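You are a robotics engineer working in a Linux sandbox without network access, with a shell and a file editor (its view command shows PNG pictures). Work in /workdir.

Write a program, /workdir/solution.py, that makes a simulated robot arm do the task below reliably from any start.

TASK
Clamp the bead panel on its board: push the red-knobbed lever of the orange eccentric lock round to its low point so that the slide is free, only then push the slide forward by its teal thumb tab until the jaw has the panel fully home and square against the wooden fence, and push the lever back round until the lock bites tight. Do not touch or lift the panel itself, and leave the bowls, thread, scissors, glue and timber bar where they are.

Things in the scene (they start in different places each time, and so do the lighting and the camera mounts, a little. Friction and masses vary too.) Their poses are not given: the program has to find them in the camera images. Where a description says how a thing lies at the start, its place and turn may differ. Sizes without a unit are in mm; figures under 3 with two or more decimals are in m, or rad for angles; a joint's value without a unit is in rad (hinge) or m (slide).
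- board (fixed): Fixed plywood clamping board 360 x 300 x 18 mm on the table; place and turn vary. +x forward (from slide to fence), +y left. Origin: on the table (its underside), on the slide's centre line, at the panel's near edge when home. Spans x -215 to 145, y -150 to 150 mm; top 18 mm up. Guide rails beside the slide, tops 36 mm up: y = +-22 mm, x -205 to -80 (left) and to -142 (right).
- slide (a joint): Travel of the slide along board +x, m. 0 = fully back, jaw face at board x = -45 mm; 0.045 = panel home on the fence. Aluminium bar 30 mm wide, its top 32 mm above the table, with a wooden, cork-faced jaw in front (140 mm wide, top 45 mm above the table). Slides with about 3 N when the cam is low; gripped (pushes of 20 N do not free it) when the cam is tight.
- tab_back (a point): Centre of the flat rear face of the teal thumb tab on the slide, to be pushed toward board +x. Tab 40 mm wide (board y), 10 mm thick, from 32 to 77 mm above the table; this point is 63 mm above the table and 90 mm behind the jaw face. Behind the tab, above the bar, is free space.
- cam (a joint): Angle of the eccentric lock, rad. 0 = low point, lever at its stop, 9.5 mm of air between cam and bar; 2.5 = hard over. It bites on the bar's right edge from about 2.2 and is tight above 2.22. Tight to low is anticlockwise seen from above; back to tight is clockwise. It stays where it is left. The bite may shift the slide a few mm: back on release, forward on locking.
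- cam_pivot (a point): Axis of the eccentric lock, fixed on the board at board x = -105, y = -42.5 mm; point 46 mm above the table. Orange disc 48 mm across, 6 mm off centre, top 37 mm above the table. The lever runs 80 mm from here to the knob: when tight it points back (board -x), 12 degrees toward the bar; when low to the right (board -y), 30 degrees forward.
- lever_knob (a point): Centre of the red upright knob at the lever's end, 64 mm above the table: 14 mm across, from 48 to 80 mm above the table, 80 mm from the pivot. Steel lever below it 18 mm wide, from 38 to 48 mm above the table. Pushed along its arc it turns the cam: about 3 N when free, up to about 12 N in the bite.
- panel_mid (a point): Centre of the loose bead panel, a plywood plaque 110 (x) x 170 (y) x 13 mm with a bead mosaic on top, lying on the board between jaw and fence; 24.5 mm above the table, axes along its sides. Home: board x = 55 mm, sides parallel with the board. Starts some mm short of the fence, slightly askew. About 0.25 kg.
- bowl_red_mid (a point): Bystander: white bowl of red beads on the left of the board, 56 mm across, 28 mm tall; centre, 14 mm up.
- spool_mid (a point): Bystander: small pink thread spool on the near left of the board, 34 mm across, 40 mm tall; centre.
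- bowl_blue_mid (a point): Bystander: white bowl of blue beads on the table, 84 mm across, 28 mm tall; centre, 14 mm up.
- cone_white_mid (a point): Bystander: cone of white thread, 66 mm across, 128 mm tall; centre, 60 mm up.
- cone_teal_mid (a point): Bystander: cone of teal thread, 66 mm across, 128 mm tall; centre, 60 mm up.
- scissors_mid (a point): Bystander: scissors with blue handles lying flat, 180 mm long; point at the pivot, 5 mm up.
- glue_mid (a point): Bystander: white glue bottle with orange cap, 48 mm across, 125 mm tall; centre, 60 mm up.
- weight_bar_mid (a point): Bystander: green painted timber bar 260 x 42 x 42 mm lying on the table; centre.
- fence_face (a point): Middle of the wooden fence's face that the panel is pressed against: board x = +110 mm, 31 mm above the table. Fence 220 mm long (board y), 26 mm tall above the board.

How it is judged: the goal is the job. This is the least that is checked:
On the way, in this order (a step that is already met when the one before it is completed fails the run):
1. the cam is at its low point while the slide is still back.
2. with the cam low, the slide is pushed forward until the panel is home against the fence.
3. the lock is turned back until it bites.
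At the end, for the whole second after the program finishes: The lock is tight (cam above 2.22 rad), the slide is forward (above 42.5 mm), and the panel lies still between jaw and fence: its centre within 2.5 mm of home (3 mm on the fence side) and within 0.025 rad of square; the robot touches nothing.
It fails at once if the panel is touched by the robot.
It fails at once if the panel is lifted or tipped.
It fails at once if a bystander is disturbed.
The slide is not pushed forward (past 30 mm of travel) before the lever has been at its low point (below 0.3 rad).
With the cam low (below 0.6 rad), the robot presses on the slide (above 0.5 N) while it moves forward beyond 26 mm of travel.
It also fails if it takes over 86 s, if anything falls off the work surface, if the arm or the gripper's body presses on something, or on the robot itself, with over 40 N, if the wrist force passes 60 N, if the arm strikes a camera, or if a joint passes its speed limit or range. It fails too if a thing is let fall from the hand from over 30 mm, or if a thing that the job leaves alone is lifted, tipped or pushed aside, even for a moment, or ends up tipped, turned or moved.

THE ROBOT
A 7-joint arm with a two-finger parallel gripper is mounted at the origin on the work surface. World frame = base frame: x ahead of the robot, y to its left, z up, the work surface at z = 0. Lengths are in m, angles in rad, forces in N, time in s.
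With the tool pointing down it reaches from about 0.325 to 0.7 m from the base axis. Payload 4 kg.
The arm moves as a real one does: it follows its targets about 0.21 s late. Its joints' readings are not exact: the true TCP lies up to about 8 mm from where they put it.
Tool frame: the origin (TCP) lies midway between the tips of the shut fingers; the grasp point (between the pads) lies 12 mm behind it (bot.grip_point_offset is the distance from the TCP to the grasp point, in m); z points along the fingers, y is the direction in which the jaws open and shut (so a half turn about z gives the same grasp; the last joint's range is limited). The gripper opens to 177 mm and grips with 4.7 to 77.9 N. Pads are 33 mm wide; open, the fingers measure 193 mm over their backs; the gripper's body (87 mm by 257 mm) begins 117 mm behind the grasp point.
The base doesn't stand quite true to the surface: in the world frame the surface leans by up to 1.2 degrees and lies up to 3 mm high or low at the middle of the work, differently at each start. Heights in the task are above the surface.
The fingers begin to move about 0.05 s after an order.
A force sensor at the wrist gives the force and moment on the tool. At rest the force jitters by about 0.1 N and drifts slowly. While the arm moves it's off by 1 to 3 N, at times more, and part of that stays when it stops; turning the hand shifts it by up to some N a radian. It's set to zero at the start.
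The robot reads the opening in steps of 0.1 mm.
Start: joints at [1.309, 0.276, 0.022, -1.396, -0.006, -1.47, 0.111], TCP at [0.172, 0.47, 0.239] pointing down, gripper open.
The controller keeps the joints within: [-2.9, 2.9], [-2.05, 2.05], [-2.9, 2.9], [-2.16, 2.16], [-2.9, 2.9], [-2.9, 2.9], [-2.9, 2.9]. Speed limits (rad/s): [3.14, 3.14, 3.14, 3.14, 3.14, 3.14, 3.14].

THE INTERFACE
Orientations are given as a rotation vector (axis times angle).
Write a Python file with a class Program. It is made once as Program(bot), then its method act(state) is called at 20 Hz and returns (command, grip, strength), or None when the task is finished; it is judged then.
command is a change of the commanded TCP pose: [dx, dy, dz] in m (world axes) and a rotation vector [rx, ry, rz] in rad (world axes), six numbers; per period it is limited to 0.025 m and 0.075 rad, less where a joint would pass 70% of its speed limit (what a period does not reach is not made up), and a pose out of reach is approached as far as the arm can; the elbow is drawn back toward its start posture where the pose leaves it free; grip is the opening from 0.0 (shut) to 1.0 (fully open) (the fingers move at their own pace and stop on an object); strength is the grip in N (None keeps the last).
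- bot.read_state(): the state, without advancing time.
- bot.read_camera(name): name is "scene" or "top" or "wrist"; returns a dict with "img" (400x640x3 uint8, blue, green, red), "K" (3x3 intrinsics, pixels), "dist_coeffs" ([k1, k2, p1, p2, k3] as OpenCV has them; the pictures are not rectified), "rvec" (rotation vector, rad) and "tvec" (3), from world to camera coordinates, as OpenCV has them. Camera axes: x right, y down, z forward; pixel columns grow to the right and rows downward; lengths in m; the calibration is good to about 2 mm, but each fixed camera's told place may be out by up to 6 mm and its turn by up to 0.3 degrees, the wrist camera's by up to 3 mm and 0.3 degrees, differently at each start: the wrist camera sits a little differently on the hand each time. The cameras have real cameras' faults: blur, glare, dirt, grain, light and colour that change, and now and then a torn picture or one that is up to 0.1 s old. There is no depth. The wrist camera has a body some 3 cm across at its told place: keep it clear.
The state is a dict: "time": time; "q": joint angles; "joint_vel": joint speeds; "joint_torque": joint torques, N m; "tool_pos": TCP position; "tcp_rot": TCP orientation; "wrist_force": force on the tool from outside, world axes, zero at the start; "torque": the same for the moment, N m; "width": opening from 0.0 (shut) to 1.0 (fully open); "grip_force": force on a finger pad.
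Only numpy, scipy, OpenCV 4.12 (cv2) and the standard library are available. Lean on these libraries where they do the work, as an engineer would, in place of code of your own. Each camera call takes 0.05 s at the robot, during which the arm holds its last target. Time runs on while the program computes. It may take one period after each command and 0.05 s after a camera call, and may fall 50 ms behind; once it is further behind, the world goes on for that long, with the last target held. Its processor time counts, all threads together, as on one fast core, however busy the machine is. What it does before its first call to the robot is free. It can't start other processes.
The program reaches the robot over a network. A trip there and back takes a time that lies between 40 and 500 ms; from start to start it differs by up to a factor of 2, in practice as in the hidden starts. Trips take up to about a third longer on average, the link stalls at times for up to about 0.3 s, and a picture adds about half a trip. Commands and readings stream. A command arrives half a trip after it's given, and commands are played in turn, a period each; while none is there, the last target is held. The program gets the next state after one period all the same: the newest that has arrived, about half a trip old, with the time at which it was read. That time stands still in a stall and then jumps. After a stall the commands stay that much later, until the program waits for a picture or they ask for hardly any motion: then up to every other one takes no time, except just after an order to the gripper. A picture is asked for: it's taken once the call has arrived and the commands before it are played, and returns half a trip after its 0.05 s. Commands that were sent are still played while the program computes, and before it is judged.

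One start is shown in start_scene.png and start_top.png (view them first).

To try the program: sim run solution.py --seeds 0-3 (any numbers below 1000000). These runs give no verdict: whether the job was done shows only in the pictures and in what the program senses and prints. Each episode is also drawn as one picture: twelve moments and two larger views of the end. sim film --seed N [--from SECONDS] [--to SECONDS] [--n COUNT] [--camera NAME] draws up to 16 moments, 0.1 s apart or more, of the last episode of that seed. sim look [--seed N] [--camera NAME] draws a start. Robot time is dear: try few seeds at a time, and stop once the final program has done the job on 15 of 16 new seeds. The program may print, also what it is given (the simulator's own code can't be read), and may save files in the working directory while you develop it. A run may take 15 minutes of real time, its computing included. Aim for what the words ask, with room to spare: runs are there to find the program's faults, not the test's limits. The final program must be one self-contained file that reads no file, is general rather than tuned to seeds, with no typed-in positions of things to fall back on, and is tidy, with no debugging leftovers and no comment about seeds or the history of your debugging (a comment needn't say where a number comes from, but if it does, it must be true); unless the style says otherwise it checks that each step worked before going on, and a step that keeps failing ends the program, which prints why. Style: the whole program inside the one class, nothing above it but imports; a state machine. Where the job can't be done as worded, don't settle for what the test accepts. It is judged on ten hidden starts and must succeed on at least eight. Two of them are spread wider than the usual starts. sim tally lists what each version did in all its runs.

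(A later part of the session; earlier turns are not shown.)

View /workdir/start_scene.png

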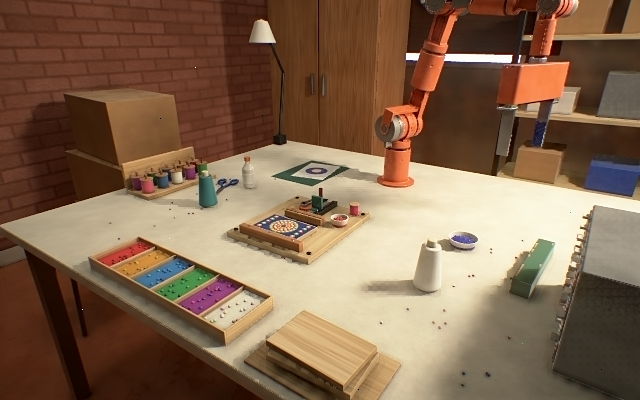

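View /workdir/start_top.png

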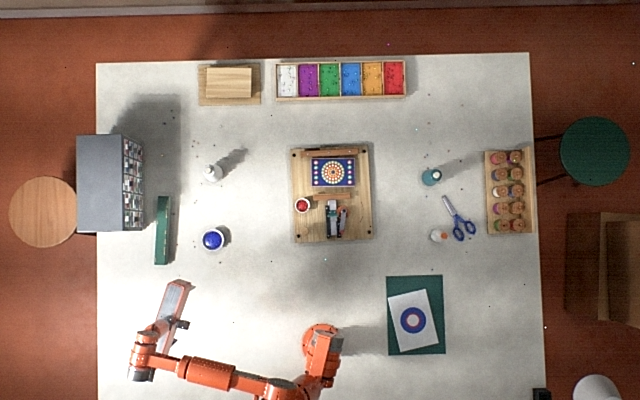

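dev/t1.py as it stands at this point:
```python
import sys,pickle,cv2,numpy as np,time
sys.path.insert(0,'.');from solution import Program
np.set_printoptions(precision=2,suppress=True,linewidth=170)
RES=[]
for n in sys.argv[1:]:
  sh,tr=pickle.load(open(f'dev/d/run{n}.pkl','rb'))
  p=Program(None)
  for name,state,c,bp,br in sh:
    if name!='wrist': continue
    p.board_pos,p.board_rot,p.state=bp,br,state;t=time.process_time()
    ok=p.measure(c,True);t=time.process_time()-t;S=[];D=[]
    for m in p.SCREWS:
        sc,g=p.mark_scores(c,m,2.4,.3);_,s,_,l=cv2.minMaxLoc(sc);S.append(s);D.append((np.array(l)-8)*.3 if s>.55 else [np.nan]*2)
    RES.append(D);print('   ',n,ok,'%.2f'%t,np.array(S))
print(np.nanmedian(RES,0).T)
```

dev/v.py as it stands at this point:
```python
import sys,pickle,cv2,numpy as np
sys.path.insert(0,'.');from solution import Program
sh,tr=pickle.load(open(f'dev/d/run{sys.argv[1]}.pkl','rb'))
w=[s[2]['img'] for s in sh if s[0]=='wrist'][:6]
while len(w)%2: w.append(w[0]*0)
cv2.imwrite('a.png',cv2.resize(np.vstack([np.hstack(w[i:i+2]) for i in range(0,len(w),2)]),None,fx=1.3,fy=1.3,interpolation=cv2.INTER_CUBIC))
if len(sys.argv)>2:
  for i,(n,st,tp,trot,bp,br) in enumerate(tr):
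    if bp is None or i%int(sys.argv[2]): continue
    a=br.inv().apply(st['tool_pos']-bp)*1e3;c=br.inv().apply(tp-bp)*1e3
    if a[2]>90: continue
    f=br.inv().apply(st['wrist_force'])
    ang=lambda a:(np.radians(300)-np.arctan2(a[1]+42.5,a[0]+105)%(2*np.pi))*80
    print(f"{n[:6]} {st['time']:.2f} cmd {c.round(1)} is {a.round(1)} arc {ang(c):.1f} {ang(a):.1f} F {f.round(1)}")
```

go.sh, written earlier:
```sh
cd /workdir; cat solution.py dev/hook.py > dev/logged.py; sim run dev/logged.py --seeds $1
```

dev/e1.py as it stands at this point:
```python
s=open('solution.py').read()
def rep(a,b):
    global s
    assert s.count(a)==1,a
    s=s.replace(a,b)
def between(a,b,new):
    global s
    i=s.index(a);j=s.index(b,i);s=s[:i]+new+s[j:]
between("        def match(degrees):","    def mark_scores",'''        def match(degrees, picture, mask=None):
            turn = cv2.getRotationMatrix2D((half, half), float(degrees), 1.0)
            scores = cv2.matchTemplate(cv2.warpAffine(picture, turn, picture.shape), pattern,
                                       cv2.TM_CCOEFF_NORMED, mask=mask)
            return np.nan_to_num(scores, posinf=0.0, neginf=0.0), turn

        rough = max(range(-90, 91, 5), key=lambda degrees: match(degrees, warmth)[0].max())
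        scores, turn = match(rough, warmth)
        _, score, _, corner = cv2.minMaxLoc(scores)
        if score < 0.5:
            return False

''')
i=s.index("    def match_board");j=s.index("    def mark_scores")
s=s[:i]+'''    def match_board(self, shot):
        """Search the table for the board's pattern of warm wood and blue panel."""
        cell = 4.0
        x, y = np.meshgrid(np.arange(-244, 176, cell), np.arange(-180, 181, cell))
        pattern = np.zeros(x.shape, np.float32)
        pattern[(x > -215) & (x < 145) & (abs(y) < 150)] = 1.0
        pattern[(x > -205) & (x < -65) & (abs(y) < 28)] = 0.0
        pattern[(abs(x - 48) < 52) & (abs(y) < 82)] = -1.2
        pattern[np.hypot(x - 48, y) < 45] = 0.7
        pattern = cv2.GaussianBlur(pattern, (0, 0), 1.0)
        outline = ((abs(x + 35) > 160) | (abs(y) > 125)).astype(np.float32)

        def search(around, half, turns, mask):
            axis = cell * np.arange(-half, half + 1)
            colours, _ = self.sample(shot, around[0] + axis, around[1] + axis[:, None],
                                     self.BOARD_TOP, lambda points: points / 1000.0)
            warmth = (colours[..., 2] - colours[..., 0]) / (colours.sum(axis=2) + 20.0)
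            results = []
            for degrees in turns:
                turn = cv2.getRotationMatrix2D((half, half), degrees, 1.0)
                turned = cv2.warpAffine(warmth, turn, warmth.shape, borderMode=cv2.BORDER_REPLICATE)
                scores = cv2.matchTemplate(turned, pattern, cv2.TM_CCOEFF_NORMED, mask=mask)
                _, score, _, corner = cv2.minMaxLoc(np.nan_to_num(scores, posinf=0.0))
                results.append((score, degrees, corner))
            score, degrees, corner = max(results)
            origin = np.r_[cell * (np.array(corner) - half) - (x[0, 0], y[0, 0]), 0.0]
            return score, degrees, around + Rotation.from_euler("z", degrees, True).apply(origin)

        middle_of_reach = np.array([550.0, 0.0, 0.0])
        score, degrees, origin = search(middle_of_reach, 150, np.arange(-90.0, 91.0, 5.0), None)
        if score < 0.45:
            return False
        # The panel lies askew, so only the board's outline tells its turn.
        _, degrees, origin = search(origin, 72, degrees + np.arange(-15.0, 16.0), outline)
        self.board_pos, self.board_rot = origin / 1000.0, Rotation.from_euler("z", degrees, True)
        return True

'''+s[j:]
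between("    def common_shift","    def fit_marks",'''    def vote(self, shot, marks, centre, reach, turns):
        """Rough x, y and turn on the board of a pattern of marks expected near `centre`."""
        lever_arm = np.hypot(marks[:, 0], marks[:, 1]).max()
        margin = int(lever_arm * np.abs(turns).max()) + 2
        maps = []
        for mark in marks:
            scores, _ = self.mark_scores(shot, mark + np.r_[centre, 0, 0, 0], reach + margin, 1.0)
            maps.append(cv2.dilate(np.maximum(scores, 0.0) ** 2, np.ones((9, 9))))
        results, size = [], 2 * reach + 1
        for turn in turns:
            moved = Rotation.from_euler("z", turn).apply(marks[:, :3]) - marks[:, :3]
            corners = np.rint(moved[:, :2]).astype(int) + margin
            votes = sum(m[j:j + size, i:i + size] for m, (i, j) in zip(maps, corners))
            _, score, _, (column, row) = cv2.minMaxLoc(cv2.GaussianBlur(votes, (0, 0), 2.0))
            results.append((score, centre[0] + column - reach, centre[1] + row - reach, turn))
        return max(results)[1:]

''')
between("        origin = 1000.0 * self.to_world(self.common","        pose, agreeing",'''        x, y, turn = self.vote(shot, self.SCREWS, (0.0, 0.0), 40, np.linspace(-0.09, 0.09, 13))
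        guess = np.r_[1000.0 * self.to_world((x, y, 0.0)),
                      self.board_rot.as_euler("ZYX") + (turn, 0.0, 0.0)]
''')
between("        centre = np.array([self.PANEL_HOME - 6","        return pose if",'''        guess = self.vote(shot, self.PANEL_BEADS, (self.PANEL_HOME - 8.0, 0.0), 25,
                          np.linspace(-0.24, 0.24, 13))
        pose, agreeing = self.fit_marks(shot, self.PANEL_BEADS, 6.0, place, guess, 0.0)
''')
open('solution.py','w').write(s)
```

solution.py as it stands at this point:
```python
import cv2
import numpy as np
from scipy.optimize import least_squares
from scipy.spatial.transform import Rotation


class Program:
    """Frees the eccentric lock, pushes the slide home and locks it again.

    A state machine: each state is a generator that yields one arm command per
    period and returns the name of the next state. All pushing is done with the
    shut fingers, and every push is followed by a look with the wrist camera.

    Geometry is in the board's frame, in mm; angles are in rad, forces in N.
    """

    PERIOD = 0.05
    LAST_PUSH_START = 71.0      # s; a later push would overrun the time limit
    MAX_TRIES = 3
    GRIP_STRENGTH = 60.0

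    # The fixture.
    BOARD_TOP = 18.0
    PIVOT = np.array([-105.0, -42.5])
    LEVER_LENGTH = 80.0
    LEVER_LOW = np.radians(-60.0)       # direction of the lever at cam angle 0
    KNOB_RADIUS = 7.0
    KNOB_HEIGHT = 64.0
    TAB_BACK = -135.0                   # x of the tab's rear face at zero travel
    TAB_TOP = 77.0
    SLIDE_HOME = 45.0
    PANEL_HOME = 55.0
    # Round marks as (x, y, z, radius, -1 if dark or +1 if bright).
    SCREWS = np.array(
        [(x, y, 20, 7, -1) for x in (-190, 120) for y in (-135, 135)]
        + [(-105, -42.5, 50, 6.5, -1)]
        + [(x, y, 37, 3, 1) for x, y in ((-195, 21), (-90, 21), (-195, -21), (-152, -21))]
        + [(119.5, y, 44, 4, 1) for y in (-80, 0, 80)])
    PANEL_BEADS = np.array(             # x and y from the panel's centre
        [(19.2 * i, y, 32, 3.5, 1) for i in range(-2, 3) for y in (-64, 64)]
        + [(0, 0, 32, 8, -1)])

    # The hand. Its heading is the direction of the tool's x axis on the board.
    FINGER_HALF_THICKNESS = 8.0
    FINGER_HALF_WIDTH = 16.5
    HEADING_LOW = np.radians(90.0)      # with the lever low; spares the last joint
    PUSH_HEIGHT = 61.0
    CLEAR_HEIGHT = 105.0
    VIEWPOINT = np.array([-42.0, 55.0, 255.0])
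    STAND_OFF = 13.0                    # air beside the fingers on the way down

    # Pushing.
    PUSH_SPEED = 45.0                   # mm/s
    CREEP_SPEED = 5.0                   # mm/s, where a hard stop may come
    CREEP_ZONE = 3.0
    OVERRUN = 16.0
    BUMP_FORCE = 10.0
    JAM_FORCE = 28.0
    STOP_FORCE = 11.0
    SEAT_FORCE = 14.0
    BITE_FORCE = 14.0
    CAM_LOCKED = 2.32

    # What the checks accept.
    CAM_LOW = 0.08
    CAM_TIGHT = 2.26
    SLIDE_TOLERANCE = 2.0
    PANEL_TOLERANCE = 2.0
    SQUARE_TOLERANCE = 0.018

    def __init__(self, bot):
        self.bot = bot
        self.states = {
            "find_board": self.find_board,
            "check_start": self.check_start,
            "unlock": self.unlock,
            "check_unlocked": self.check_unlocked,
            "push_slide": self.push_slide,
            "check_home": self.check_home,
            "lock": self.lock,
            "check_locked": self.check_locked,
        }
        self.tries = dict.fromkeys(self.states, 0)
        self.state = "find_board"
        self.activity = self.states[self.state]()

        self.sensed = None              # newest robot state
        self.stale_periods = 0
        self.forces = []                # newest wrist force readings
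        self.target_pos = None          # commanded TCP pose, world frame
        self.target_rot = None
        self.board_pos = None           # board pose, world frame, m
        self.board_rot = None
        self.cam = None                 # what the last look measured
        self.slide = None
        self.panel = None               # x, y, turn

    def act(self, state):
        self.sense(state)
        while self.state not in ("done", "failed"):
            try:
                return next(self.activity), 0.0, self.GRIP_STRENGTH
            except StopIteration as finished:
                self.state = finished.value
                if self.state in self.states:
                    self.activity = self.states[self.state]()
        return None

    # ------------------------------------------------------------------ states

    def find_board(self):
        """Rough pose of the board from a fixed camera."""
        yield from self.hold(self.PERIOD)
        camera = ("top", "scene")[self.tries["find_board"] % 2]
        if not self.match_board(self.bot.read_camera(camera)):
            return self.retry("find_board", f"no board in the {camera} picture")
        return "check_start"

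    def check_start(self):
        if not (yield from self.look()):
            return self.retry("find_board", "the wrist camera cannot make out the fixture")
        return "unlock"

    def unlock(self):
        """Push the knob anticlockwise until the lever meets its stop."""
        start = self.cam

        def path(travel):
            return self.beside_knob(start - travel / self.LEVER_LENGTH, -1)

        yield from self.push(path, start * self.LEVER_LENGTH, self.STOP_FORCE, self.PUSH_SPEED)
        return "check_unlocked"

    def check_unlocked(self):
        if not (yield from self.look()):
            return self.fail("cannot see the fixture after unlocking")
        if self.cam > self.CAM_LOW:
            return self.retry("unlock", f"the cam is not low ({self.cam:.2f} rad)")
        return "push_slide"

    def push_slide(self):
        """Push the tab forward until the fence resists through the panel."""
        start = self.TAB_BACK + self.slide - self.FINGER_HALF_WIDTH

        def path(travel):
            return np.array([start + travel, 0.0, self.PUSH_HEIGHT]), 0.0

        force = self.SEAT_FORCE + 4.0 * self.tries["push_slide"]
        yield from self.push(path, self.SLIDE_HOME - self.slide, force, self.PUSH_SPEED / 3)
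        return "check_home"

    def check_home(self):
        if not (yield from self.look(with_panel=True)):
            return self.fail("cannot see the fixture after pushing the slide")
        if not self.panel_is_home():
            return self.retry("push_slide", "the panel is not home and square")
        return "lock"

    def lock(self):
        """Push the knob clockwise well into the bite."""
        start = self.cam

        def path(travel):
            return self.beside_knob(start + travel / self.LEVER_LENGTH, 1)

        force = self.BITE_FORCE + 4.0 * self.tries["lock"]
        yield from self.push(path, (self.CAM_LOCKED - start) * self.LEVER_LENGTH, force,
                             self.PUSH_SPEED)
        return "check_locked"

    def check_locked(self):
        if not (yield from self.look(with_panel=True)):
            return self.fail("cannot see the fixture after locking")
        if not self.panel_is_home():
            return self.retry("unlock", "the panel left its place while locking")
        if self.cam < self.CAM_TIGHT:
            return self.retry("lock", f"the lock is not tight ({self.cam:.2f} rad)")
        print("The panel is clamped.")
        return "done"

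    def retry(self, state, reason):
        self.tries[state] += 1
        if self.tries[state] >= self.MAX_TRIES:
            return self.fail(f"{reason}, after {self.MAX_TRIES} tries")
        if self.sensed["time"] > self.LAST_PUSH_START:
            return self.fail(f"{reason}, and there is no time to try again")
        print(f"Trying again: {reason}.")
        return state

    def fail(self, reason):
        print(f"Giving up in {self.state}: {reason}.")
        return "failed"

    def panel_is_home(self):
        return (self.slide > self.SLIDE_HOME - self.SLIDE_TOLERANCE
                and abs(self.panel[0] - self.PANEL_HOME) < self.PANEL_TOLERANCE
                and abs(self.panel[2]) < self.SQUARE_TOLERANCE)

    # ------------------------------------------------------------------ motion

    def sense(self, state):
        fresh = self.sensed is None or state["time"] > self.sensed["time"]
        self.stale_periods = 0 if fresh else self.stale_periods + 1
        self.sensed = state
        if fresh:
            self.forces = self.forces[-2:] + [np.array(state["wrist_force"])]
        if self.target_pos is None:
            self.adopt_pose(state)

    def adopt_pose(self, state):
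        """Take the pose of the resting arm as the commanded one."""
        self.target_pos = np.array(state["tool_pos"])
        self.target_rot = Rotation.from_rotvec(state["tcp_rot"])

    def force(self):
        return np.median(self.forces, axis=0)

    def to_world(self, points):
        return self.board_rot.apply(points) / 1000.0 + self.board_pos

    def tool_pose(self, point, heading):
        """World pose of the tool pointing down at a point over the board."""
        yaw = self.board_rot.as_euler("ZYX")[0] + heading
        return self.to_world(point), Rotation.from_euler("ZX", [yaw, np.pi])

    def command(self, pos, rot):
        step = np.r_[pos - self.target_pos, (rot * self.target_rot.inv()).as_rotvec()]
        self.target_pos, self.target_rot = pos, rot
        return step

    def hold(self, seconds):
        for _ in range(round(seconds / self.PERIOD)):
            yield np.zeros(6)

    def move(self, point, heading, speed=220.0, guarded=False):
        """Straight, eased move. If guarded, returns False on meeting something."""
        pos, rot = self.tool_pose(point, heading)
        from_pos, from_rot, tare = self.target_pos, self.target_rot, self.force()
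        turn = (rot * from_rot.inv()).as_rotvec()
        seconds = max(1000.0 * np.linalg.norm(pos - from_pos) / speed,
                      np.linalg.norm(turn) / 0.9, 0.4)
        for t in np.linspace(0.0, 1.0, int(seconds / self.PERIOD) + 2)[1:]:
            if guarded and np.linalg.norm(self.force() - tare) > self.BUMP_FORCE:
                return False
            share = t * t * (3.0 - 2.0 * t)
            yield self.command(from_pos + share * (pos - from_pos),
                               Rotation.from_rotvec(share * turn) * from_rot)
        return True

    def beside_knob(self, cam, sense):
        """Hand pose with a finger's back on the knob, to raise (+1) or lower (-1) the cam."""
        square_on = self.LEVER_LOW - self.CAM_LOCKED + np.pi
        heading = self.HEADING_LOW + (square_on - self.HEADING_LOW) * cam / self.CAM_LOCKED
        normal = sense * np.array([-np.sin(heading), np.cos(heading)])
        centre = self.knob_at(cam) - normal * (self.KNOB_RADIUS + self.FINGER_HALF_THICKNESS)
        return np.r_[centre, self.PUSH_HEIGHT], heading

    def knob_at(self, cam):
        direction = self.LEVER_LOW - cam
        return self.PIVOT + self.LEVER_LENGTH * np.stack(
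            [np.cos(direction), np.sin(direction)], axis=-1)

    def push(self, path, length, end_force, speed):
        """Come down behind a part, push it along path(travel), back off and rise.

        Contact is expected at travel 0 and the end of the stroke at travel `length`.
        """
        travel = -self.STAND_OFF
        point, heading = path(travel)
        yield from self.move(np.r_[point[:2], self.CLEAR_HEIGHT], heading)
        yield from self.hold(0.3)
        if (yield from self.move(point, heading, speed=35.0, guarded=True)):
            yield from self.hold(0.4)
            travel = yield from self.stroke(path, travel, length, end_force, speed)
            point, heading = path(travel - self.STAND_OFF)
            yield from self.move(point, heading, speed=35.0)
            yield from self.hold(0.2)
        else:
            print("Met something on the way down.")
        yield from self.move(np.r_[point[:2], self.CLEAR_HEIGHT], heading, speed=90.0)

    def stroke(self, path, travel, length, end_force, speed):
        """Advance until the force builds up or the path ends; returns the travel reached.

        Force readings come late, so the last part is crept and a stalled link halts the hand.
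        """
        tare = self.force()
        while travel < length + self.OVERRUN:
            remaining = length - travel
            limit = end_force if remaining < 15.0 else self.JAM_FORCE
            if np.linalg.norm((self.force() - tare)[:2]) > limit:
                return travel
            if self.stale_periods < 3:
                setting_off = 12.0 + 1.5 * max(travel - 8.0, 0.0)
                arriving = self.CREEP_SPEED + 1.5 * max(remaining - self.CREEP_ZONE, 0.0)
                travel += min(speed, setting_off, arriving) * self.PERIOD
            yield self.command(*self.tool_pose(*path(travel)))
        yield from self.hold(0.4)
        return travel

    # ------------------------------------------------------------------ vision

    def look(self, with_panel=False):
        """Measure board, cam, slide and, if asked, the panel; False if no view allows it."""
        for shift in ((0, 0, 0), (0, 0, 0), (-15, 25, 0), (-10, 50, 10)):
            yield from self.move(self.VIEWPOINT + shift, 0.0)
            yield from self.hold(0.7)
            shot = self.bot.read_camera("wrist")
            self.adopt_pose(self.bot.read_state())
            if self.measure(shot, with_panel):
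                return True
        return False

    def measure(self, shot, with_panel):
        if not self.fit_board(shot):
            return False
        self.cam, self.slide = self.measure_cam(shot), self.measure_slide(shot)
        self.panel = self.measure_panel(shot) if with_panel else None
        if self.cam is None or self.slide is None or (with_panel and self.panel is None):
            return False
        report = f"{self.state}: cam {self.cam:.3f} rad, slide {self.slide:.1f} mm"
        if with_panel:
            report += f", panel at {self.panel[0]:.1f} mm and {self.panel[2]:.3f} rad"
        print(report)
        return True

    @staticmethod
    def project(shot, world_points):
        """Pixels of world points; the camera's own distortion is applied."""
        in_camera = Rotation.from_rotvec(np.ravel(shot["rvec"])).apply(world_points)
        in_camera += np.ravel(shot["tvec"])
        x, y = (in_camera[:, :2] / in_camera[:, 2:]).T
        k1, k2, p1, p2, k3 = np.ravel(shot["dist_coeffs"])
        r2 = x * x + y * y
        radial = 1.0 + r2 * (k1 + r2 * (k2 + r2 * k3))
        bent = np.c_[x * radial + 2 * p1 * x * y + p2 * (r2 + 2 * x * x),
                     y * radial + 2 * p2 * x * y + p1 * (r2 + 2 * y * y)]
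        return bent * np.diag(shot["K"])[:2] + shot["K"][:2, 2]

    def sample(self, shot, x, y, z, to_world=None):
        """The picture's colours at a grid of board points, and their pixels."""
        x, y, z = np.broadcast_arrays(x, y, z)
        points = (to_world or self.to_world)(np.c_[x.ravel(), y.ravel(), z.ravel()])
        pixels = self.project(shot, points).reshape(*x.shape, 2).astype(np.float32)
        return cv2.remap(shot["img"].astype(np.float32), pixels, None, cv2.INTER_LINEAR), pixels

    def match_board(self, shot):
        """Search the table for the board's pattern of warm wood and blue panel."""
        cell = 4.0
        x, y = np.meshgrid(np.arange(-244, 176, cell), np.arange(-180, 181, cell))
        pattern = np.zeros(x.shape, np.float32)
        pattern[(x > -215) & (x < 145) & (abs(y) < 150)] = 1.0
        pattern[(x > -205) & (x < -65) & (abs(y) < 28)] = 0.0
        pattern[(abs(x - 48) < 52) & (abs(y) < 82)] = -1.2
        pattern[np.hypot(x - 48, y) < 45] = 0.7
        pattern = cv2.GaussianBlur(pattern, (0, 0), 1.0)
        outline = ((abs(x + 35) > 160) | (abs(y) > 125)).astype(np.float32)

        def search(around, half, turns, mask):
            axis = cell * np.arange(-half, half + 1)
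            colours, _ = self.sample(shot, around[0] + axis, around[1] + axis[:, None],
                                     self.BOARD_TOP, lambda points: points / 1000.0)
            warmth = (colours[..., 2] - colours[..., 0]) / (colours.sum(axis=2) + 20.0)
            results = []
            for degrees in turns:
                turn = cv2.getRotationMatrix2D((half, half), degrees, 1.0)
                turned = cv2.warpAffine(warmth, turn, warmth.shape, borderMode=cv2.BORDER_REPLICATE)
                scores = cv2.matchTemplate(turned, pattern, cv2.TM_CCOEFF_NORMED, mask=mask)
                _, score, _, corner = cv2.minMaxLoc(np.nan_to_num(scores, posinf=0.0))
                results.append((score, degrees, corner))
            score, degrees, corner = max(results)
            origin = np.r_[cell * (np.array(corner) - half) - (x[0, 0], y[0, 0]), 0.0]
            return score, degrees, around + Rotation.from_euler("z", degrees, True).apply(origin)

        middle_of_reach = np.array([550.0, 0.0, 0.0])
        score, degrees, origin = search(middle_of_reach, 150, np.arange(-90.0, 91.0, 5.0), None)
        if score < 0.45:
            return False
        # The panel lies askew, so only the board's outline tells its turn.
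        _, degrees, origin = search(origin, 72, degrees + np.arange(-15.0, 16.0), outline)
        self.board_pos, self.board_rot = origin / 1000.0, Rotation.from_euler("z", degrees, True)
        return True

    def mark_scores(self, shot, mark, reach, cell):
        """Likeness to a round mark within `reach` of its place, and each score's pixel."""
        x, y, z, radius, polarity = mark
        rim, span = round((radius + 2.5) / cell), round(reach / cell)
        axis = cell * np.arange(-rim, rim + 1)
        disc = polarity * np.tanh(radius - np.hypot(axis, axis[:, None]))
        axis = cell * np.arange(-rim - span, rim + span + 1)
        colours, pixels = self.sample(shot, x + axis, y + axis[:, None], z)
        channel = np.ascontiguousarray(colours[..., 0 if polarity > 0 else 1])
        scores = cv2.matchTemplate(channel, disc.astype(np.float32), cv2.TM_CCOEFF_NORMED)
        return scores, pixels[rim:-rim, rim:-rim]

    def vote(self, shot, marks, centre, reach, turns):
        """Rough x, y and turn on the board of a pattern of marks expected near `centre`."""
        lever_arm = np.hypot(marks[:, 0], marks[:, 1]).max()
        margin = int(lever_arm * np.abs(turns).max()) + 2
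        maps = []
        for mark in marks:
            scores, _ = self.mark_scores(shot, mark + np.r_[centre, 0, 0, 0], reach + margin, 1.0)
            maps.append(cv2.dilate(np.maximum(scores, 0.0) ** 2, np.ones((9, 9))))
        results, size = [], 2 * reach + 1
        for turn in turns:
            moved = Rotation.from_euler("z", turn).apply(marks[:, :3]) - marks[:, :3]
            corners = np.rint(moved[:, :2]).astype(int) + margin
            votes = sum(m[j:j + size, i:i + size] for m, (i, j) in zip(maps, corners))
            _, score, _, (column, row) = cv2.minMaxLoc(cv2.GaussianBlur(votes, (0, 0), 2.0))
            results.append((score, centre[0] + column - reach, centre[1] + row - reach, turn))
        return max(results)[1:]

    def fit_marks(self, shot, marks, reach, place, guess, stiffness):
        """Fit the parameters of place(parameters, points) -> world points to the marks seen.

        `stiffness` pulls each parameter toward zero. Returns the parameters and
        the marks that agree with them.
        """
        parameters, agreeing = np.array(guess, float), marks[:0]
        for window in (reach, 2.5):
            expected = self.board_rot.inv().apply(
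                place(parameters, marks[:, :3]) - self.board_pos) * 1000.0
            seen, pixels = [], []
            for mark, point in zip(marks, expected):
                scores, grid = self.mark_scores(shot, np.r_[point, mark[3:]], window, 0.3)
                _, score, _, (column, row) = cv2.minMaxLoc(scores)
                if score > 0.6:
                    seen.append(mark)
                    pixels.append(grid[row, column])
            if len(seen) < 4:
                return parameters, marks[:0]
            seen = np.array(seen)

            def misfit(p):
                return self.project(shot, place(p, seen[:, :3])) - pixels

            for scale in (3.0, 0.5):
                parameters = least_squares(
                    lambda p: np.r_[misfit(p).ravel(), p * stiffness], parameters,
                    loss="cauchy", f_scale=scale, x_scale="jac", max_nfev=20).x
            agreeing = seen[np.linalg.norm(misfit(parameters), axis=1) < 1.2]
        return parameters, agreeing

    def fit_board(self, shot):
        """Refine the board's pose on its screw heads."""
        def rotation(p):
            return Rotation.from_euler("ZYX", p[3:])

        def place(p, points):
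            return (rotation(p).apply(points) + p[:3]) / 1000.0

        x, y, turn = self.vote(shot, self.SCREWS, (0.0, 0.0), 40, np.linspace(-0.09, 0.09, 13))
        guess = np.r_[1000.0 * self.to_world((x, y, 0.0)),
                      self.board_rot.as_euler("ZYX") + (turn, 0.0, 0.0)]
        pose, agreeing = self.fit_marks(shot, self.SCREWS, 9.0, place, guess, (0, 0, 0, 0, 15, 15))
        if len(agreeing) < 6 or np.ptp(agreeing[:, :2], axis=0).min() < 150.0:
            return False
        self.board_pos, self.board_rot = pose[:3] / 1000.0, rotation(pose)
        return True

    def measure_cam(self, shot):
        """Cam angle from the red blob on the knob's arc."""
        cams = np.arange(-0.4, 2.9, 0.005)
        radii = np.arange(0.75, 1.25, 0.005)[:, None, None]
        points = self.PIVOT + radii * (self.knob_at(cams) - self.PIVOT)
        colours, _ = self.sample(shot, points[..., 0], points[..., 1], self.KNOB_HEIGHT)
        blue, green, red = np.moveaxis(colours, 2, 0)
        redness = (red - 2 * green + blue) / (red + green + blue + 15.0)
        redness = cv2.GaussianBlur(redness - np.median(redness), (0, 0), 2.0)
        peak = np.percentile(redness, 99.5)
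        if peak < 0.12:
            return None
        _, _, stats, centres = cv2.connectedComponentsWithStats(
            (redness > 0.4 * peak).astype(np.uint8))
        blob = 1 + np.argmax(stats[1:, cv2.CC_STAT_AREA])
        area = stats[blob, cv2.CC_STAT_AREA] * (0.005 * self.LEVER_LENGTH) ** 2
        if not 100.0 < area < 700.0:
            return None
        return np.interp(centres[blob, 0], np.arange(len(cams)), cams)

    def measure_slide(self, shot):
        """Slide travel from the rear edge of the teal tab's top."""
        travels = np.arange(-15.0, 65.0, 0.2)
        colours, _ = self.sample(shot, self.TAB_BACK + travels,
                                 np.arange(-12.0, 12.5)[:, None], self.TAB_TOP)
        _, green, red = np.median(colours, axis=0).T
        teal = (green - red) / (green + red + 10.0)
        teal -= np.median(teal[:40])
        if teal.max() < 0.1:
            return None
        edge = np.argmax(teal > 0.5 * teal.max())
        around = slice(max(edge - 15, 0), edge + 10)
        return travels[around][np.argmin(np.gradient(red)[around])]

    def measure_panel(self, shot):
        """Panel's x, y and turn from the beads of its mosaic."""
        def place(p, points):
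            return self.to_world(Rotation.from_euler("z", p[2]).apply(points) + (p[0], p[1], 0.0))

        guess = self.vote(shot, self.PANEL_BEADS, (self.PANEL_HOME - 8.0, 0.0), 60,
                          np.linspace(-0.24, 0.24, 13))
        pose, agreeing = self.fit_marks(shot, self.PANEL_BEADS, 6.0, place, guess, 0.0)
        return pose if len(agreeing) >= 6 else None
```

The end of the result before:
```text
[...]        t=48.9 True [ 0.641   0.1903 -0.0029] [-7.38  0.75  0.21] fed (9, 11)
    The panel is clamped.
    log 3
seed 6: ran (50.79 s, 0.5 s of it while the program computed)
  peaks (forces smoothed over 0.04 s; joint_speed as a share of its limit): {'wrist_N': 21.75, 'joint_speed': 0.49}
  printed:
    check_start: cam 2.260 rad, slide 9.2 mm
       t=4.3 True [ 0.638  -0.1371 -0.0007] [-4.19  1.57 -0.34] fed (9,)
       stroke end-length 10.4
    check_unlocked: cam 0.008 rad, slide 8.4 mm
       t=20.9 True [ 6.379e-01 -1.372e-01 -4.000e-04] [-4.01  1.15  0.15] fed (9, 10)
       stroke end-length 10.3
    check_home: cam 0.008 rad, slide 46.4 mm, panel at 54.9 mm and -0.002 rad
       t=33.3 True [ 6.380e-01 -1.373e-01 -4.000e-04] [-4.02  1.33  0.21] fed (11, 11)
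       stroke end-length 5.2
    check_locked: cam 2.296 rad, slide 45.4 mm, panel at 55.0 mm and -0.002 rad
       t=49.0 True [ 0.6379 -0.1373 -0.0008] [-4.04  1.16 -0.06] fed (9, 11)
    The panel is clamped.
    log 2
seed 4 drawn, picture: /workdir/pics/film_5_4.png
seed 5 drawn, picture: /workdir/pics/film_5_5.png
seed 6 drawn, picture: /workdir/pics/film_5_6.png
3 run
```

```bash
cd /workdir; cat > dev/pl.py <<'E'
import sys,pickle,cv2,numpy as np
rows=[]
for n in sys.argv[1:]:
  sh,tr=pickle.load(open(f'dev/d/run{n}.pkl','rb'))
  im=np.full((300,1500,3),255,'uint8');pts=[[] for _ in range(5)];q=np.array([t[1]['q'] for t in tr])
  print(n,'qmin',q.min(0).round(2),'qmax',q.max(0).round(2),'rtt~',round(tr[-1][1]['time'],1))
  dev={}
  for s,st,tp,trot,bp,br in tr:
    if bp is None: continue
    a=br.inv().apply(st['tool_pos']-bp)*1e3;f=br.inv().apply(st['wrist_force']);r=np.hypot(a[0]+105,a[1]+42.5)
    for k,v in enumerate([*f,(a[2]-61) if a[2]<80 else 19,np.clip(r-80,-20,20) if a[2]<70 and 'lock' in s else 0]): pts[k].append((st['time']*25,150-v*6))
  for y in range(-20,21,10): cv2.line(im,(0,150-6*y),(1500,150-6*y),(210,210,210))
  for p,c in zip(pts,[(0,0,255),(0,160,0),(255,0,0),(0,0,0),(200,0,200)]): cv2.polylines(im,[np.int32(p)],False,c,1,cv2.LINE_AA)
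  rows.append(im)
cv2.imwrite('b.png',np.vstack(rows))
E
python3 dev/pl.py 4 3 2; python3 dev/t1.py 2 3 4 2>/dev/null; python3 dev/v.py 2
```

View /workdir/b.png

View /workdir/a.png

```text
4 qmin [-0.11  0.25 -0.23 -1.81 -0.14 -1.7  -1.31] qmax [ 1.31  0.65  0.27 -0.78  0.1  -0.99  0.9 ] rtt~ 49.5
3 qmin [ 0.07  0.28 -0.19 -1.79 -0.15 -1.74 -1.25] qmax [ 1.31  0.69  0.28 -0.71  0.09 -1.    0.97] rtt~ 48.9
2 qmin [-0.47  0.15 -0.34 -1.76 -0.18 -1.66 -1.86] qmax [ 1.31  0.66  0.29 -0.9   0.13 -1.01  0.17] rtt~ 49.0
check_start: cam 2.260 rad, slide 9.2 mm, panel at 47.6 mm and -0.014 rad
    2 True 0.25 [ 0.96 -0.01  0.95  0.94  0.85  0.89  0.97  0.59  0.81  0.94  0.92  0.94]
check_unlocked: cam 0.008 rad, slide 8.4 mm, panel at 47.9 mm and -0.018 rad
    2 True 0.28 [0.96 0.25 0.95 0.95 0.91 0.85 0.95 0.87 0.91 0.92 0.93 0.89]
check_home: cam 0.008 rad, slide 46.4 mm, panel at 54.9 mm and -0.002 rad
    2 True 0.26 [0.93 0.07 0.96 0.93 0.9  0.92 0.78 0.76 0.9  0.91 0.87 0.94]
check_locked: cam 2.296 rad, slide 45.4 mm, panel at 55.0 mm and -0.002 rad
    2 True 0.28 [0.96 0.14 0.95 0.92 0.84 0.9  0.78 0.55 0.72 0.92 0.87 0.9 ]
check_start: cam 2.287 rad, slide 11.4 mm, panel at 41.0 mm and -0.042 rad
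    3 True 0.32 [0.97 0.1  0.83 0.93 0.83 0.97 0.94 0.81 0.91 0.87 0.81 0.91]
check_unlocked: cam 0.007 rad, slide 10.8 mm, panel at 41.1 mm and -0.042 rad
    3 True 0.28 [0.97 0.21 0.81 0.94 0.82 0.96 0.93 0.94 0.94 0.86 0.83 0.91]
check_home: cam 0.006 rad, slide 44.4 mm, panel at 54.8 mm and -0.001 rad
    3 True 0.26 [0.97 0.09 0.8  0.92 0.78 0.95 0.52 0.95 0.96 0.86 0.83 0.86]
check_locked: cam 2.342 rad, slide 44.2 mm, panel at 54.7 mm and -0.002 rad
    3 True 0.26 [0.97 0.15 0.81 0.91 0.7  0.96 0.57 0.44 0.68 0.86 0.81 0.9 ]
check_start: cam 2.304 rad, slide 18.2 mm, panel at 45.1 mm and -0.032 rad
    4 True 0.27 [0.96 0.16 0.86 0.93 0.84 0.91 0.9  0.72 0.57 0.93 0.92 0.84]
check_unlocked: cam 0.003 rad, slide 15.8 mm, panel at 45.2 mm and -0.032 rad
    4 True 0.27 [0.96 0.27 0.85 0.94 0.83 0.9  0.83 0.9  0.92 0.93 0.92 0.89]
check_home: cam 0.007 rad, slide 45.2 mm, panel at 54.8 mm and -0.003 rad
    4 True 0.24 [0.96 0.28 0.85 0.96 0.88 0.9  0.61 0.89 0.89 0.93 0.92 0.88]
check_locked: cam 2.399 rad, slide 44.8 mm, panel at 54.7 mm and -0.004 rad
    4 True 0.24 [0.96 0.27 0.84 0.96 0.81 0.91 0.63 0.25 0.44 0.93 0.94 0.83]
[[ 0.3    nan  0.3   0.6   0.3  -0.3   0.    0.   -0.3  -0.15 -0.3   0.  ]
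 [ 0.     nan  0.   -0.9  -0.3   0.6   0.   -0.15  0.    0.    0.15  0.  ]]
```

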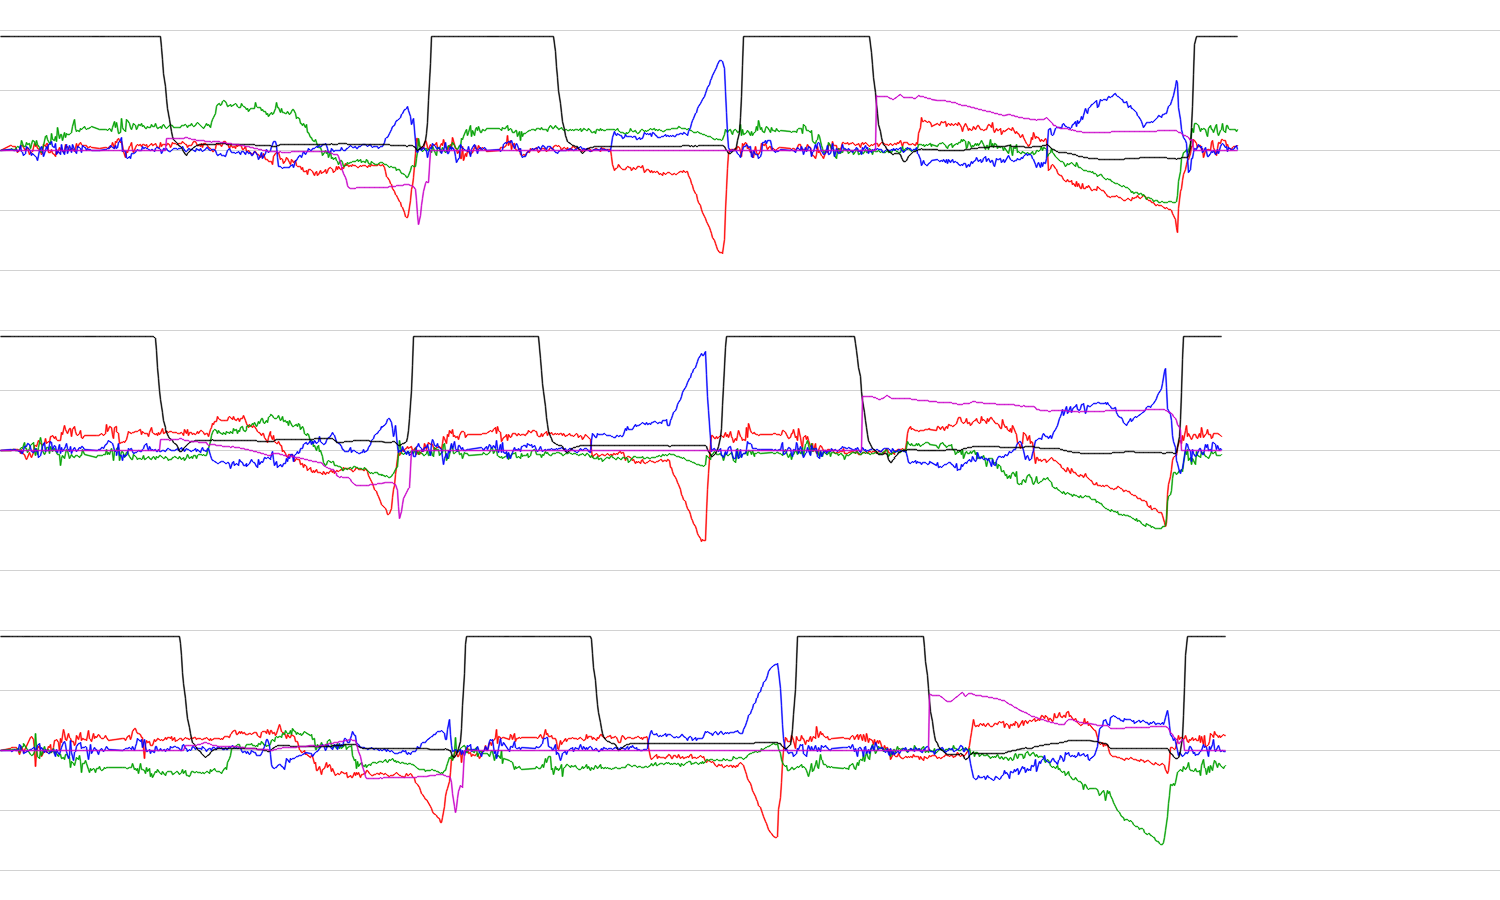

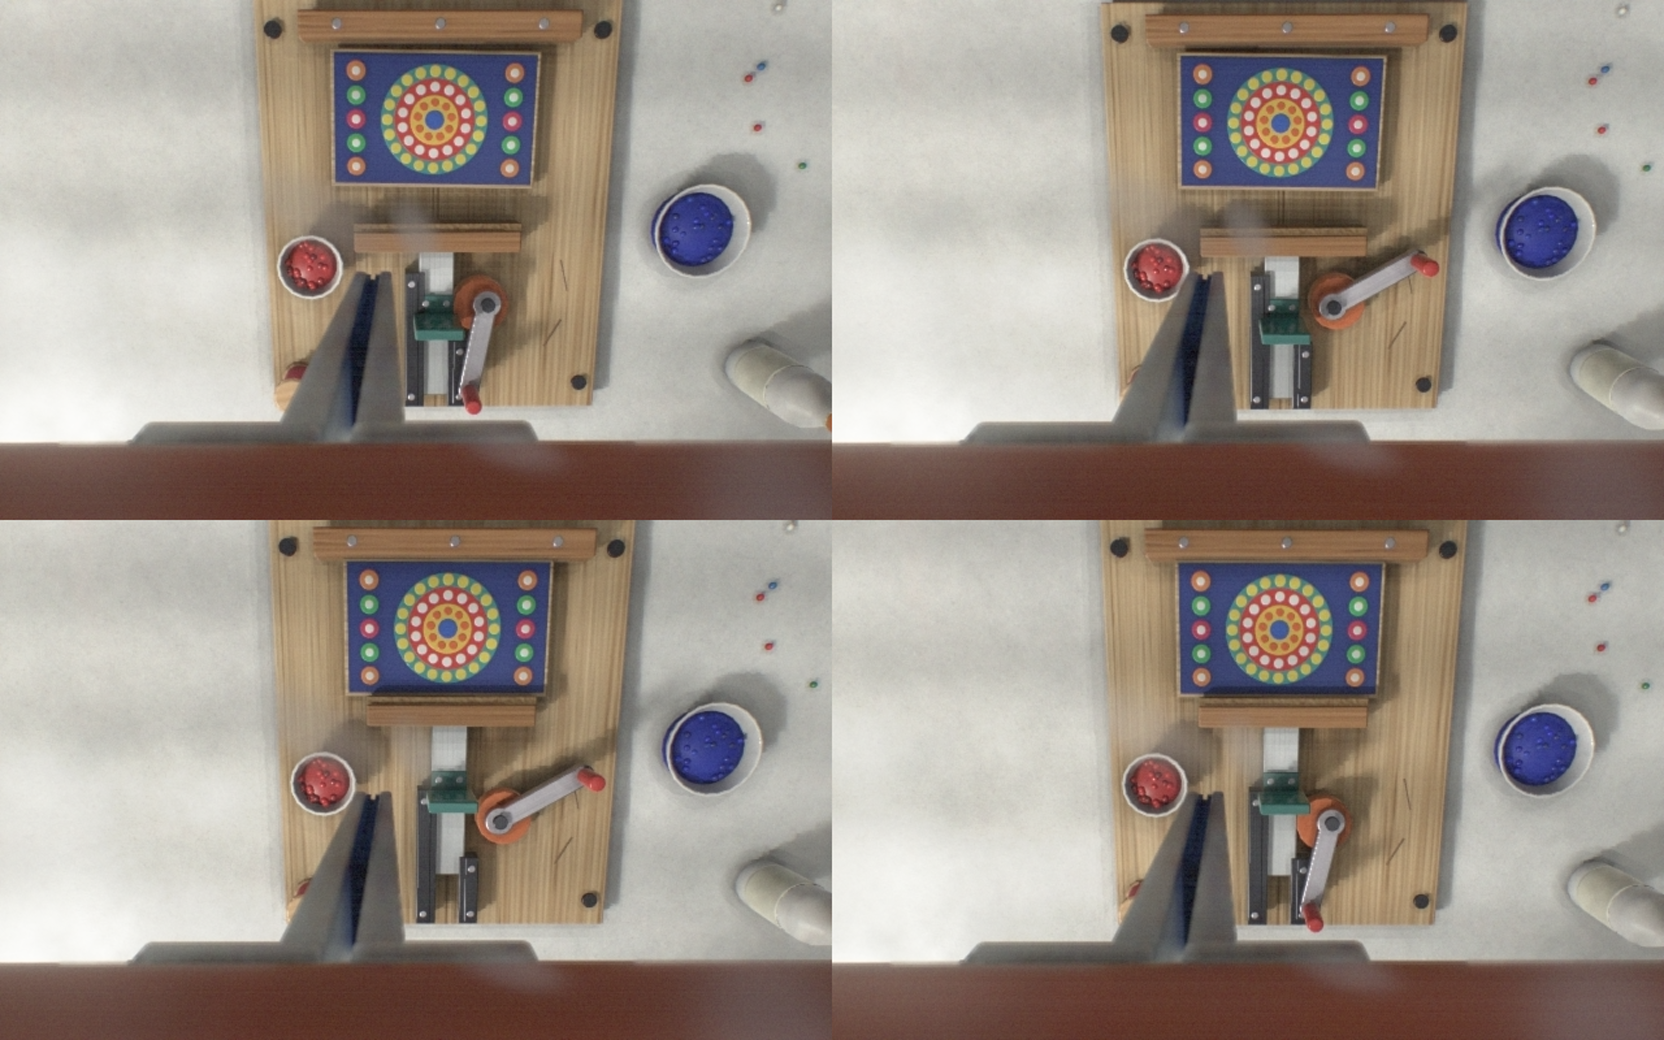

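```bash
cd /workdir; cat > dev/e4.py <<'E'
exec(open('dev/e1.py').read().split('between("        def match')[0])
rep("    LAST_PUSH_START = 71.0      # s; a later push would overrun the time limit\n",
'''    TIME_LIMIT = 86.0
    # Seconds that the rest of the job takes when a state is tried again.
    TIME_NEEDED = {"find_board": 52.0, "unlock": 42.0, "push_slide": 29.0, "lock": 14.0}
''')
rep('self.sensed["time"] > self.LAST_PUSH_START','self.sensed["time"] + self.TIME_NEEDED[state] > self.TIME_LIMIT')
rep('dict.fromkeys(self.states, 0)','dict.fromkeys(self.TIME_NEEDED, 0)')
rep('return self.retry("unlock", "the panel left its place while locking")','return self.fail("the panel left its place while locking")')
rep("    VIEWPOINT = np.array([-42.0, 55.0, 255.0])\n","""    VIEWPOINT = np.array([-77.0, 60.0, 262.0])
    VIEW_TILT = np.radians(8.0)         # fingers forward, which keeps the wrist within reach
""")
between("    def tool_pose","    def command",'''    def tool_pose(self, point, heading, tilt=0.0):
        """World pose of the tool pointing down at a point over the board."""
        yaw = self.board_rot.as_euler("ZYX")[0] + heading
        return self.to_world(point), Rotation.from_euler("ZYX", [yaw, -tilt, np.pi])

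''')
rep("def move(self, point, heading, speed","def move(self, point, heading, tilt=0.0, speed")
rep("pos, rot = self.tool_pose(point, heading)","pos, rot = self.tool_pose(point, heading, tilt)")
rep("self.move(self.VIEWPOINT + shift, 0.0)","self.move(self.VIEWPOINT + shift, 0.0, self.VIEW_TILT)")
rep("((0, 0, 0), (0, 0, 0), (-15, 25, 0), (-10, 50, 10))","((0, 0, 0), (0, 0, 0), (-10, 35, 15), (0, 70, 30))")
between("    def beside_knob","    def knob_at",'''    def arrive(self, point, heading):
        """Move and wait until the arm reads as being there; False if it never does."""
        for _ in range(2):
            yield from self.move(point, heading)
            for _ in range(round(1.6 / self.PERIOD)):
                if np.linalg.norm(self.sensed["tool_pos"] - self.target_pos) < 0.003:
                    return True
                yield np.zeros(6)
            self.adopt_pose(self.sensed)
        return False

    def beside_knob(self, cam, sense):
        """Hand pose with a finger's back on the knob, to raise (+1) or lower (-1) the cam.

        The hand turns a little less than the lever, so the knob rolls along the finger.
        """
        square_on = self.LEVER_LOW - cam + np.pi
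        lag = self.HEADING_LAG * (1.0 - cam / self.CAM_LOCKED)
        heading = square_on - lag
        along = np.array([np.cos(heading), np.sin(heading)])
        normal = np.array([-along[1], along[0]])
        offset = (along * self.KNOB_RADIUS * lag
                  - normal * (self.KNOB_RADIUS + self.FINGER_HALF_THICKNESS))
        return np.r_[self.knob_at(cam) + sense * offset, self.PUSH_HEIGHT], heading

''')
rep("HEADING_LOW = np.radians(90.0)      # with the lever low; spares the last joint","HEADING_LAG = np.radians(30.0)      # behind the lever when low; spares the last joint")
between("        yield from self.move(np.r_[point[:2], self.CLEAR_HEIGHT], heading)\n","        if (yield from self.move(point",'''        if not (yield from self.arrive(np.r_[point[:2], self.CLEAR_HEIGHT], heading)):
            print("Could not get above the part.")
            return
''')
between("            remaining = length - travel","            if self.stale",'''            remaining = length - travel
            load = self.force() - tare
            ahead = self.board_rot.apply(path(travel + 1.0)[0] - path(travel)[0])
            resistance = -load @ ahead / np.linalg.norm(ahead)
            if (remaining < self.END_ZONE and resistance > end_force
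                    or np.linalg.norm(load) > self.JAM_FORCE):
                return travel
''')
rep("    OVERRUN = 16.0\n","    END_ZONE = 15.0                     # where a rising force ends the stroke\n    OVERRUN = 16.0\n")
rep("JAM_FORCE = 28.0","JAM_FORCE = 32.0")
rep("STOP_FORCE = 11.0","STOP_FORCE = 10.0")
rep("len(agreeing) < 6 or np.ptp(agreeing[:, :2], axis=0).min() < 150.0","len(agreeing) < 6 or np.any(np.ptp(agreeing[:, :2], axis=0) < (250.0, 150.0))")
open('solution.py','w').write(s)
E
python3 dev/e4.py; sh dev/go.sh 7-10
```

```text
seed 7: ran (49.41 s, 0.68 s of it while the program computed)
  peaks (forces smoothed over 0.04 s; joint_speed as a share of its limit): {'wrist_N': 22.83, 'joint_speed': 0.53}
  printed:
    check_start: cam 2.287 rad, slide 17.8 mm
       t=3.1 True [0.5723 0.1791 0.0017] [-9.16  0.32  0.39] fed (9,)
       stroke end-length 10.9
    check_unlocked: cam 0.008 rad, slide 16.2 mm
       t=19.7 True [0.5722 0.1789 0.002 ] [-9.05  0.25  0.69] fed (9, 10)
       stroke end-length 9.4
    check_home: cam 0.006 rad, slide 45.2 mm, panel at 55.0 mm and -0.002 rad
       t=31.4 True [0.5722 0.1787 0.0019] [-9.08  0.28  0.68] fed (9, 11)
       stroke end-length 6.7
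    check_locked: cam 2.297 rad, slide 44.4 mm, panel at 54.8 mm and -0.003 rad
       t=47.4 True [0.5724 0.1787 0.0018] [-9.11  0.42  0.5 ] fed (8, 11)
    The panel is clamped.
    log 7
seed 8: ran (53.69 s, 0.44 s of it while the program computed)
  peaks (forces smoothed over 0.04 s; joint_speed as a share of its limit): {'wrist_N': 25.0, 'joint_speed': 0.52}
  printed:
    check_start: cam 2.278 rad, slide 11.0 mm
       t=3.3 True [ 0.6223  0.1253 -0.0036] [ 9.92  0.54 -0.09] fed (11,)
       stroke end-length 12.3
    check_unlocked: cam 0.008 rad, slide 9.4 mm
       t=20.5 True [ 0.6223  0.1252 -0.0032] [9.95 0.66 0.01] fed (11, 10)
       stroke end-length 12.1
    check_home: cam 0.007 rad, slide 46.0 mm, panel at 55.2 mm and -0.002 rad
       t=33.4 True [ 0.6222  0.1252 -0.0033] [10.03  0.53  0.18] fed (9, 11)
       stroke end-length 16.2
    check_locked: cam 2.376 rad, slide 46.0 mm, panel at 55.0 mm and -0.002 rad
       t=51.8 True [ 0.6223  0.1252 -0.0035] [ 9.9   0.68 -0.01] fed (7, 11)
    The panel is clamped.
    log 8
seed 9: ran (52.0 s, 0.53 s of it while the program computed)
  peaks (forces smoothed over 0.04 s; joint_speed as a share of its limit): {'wrist_N': 23.4, 'joint_speed': 0.49}
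  printed:
    check_start: cam 2.285 rad, slide 11.2 mm
       t=4.0 True [ 0.6247 -0.1112 -0.0029] [ 9.73  1.33 -0.53] fed (10,)
       stroke end-length 16.2
    check_unlocked: cam 0.007 rad, slide 9.6 mm
       t=22.2 True [ 0.6246 -0.1112 -0.0026] [ 9.75  1.24 -0.23] fed (10, 9)
       stroke end-length 8.0
    check_home: cam 0.008 rad, slide 44.6 mm, panel at 54.9 mm and -0.000 rad
       t=34.0 True [ 0.6247 -0.1113 -0.0024] [ 9.69  1.34 -0.18] fed (10, 11)
       stroke end-length 7.0
    check_locked: cam 2.297 rad, slide 44.2 mm, panel at 54.7 mm and -0.001 rad
       t=50.1 True [ 0.6249 -0.1113 -0.003 ] [ 9.62  1.58 -0.27] fed (9, 11)
    The panel is clamped.
    log 6
seed 10: ran (52.83 s, 0.53 s of it while the program computed)
  peaks (forces smoothed over 0.04 s; joint_speed as a share of its limit): {'wrist_N': 25.13, 'joint_speed': 0.52}
  printed:
    check_start: cam 2.296 rad, slide 9.6 mm
       t=4.0 True [ 0.5921 -0.1095 -0.0049] [-11.67   1.37   0.33] fed (9,)
       stroke end-length 10.4
    check_unlocked: cam 0.007 rad, slide 7.4 mm
       t=20.8 True [ 0.592  -0.1094 -0.0044] [-11.72   1.42   0.38] fed (9, 10)
       stroke end-length 10.7
    check_home: cam 0.008 rad, slide 45.8 mm, panel at 54.8 mm and -0.003 rad
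       t=33.4 True [ 0.5921 -0.1094 -0.0045] [-11.74   1.51   0.37] fed (10, 11)
       stroke end-length 13.5
    check_locked: cam 2.379 rad, slide 45.0 mm, panel at 54.8 mm and -0.003 rad
       t=50.9 True [ 0.5921 -0.1094 -0.0049] [-11.79   1.58   0.29] fed (8, 11)
    The panel is clamped.
    log 5
seed 7 drawn, picture: /workdir/pics/film_9_7.png
seed 8 drawn, picture: /workdir/pics/film_9_8.png
seed 9 drawn, picture: /workdir/pics/film_9_9.png
seed 10 drawn, picture: /workdir/pics/film_9_10.png
4 run
```

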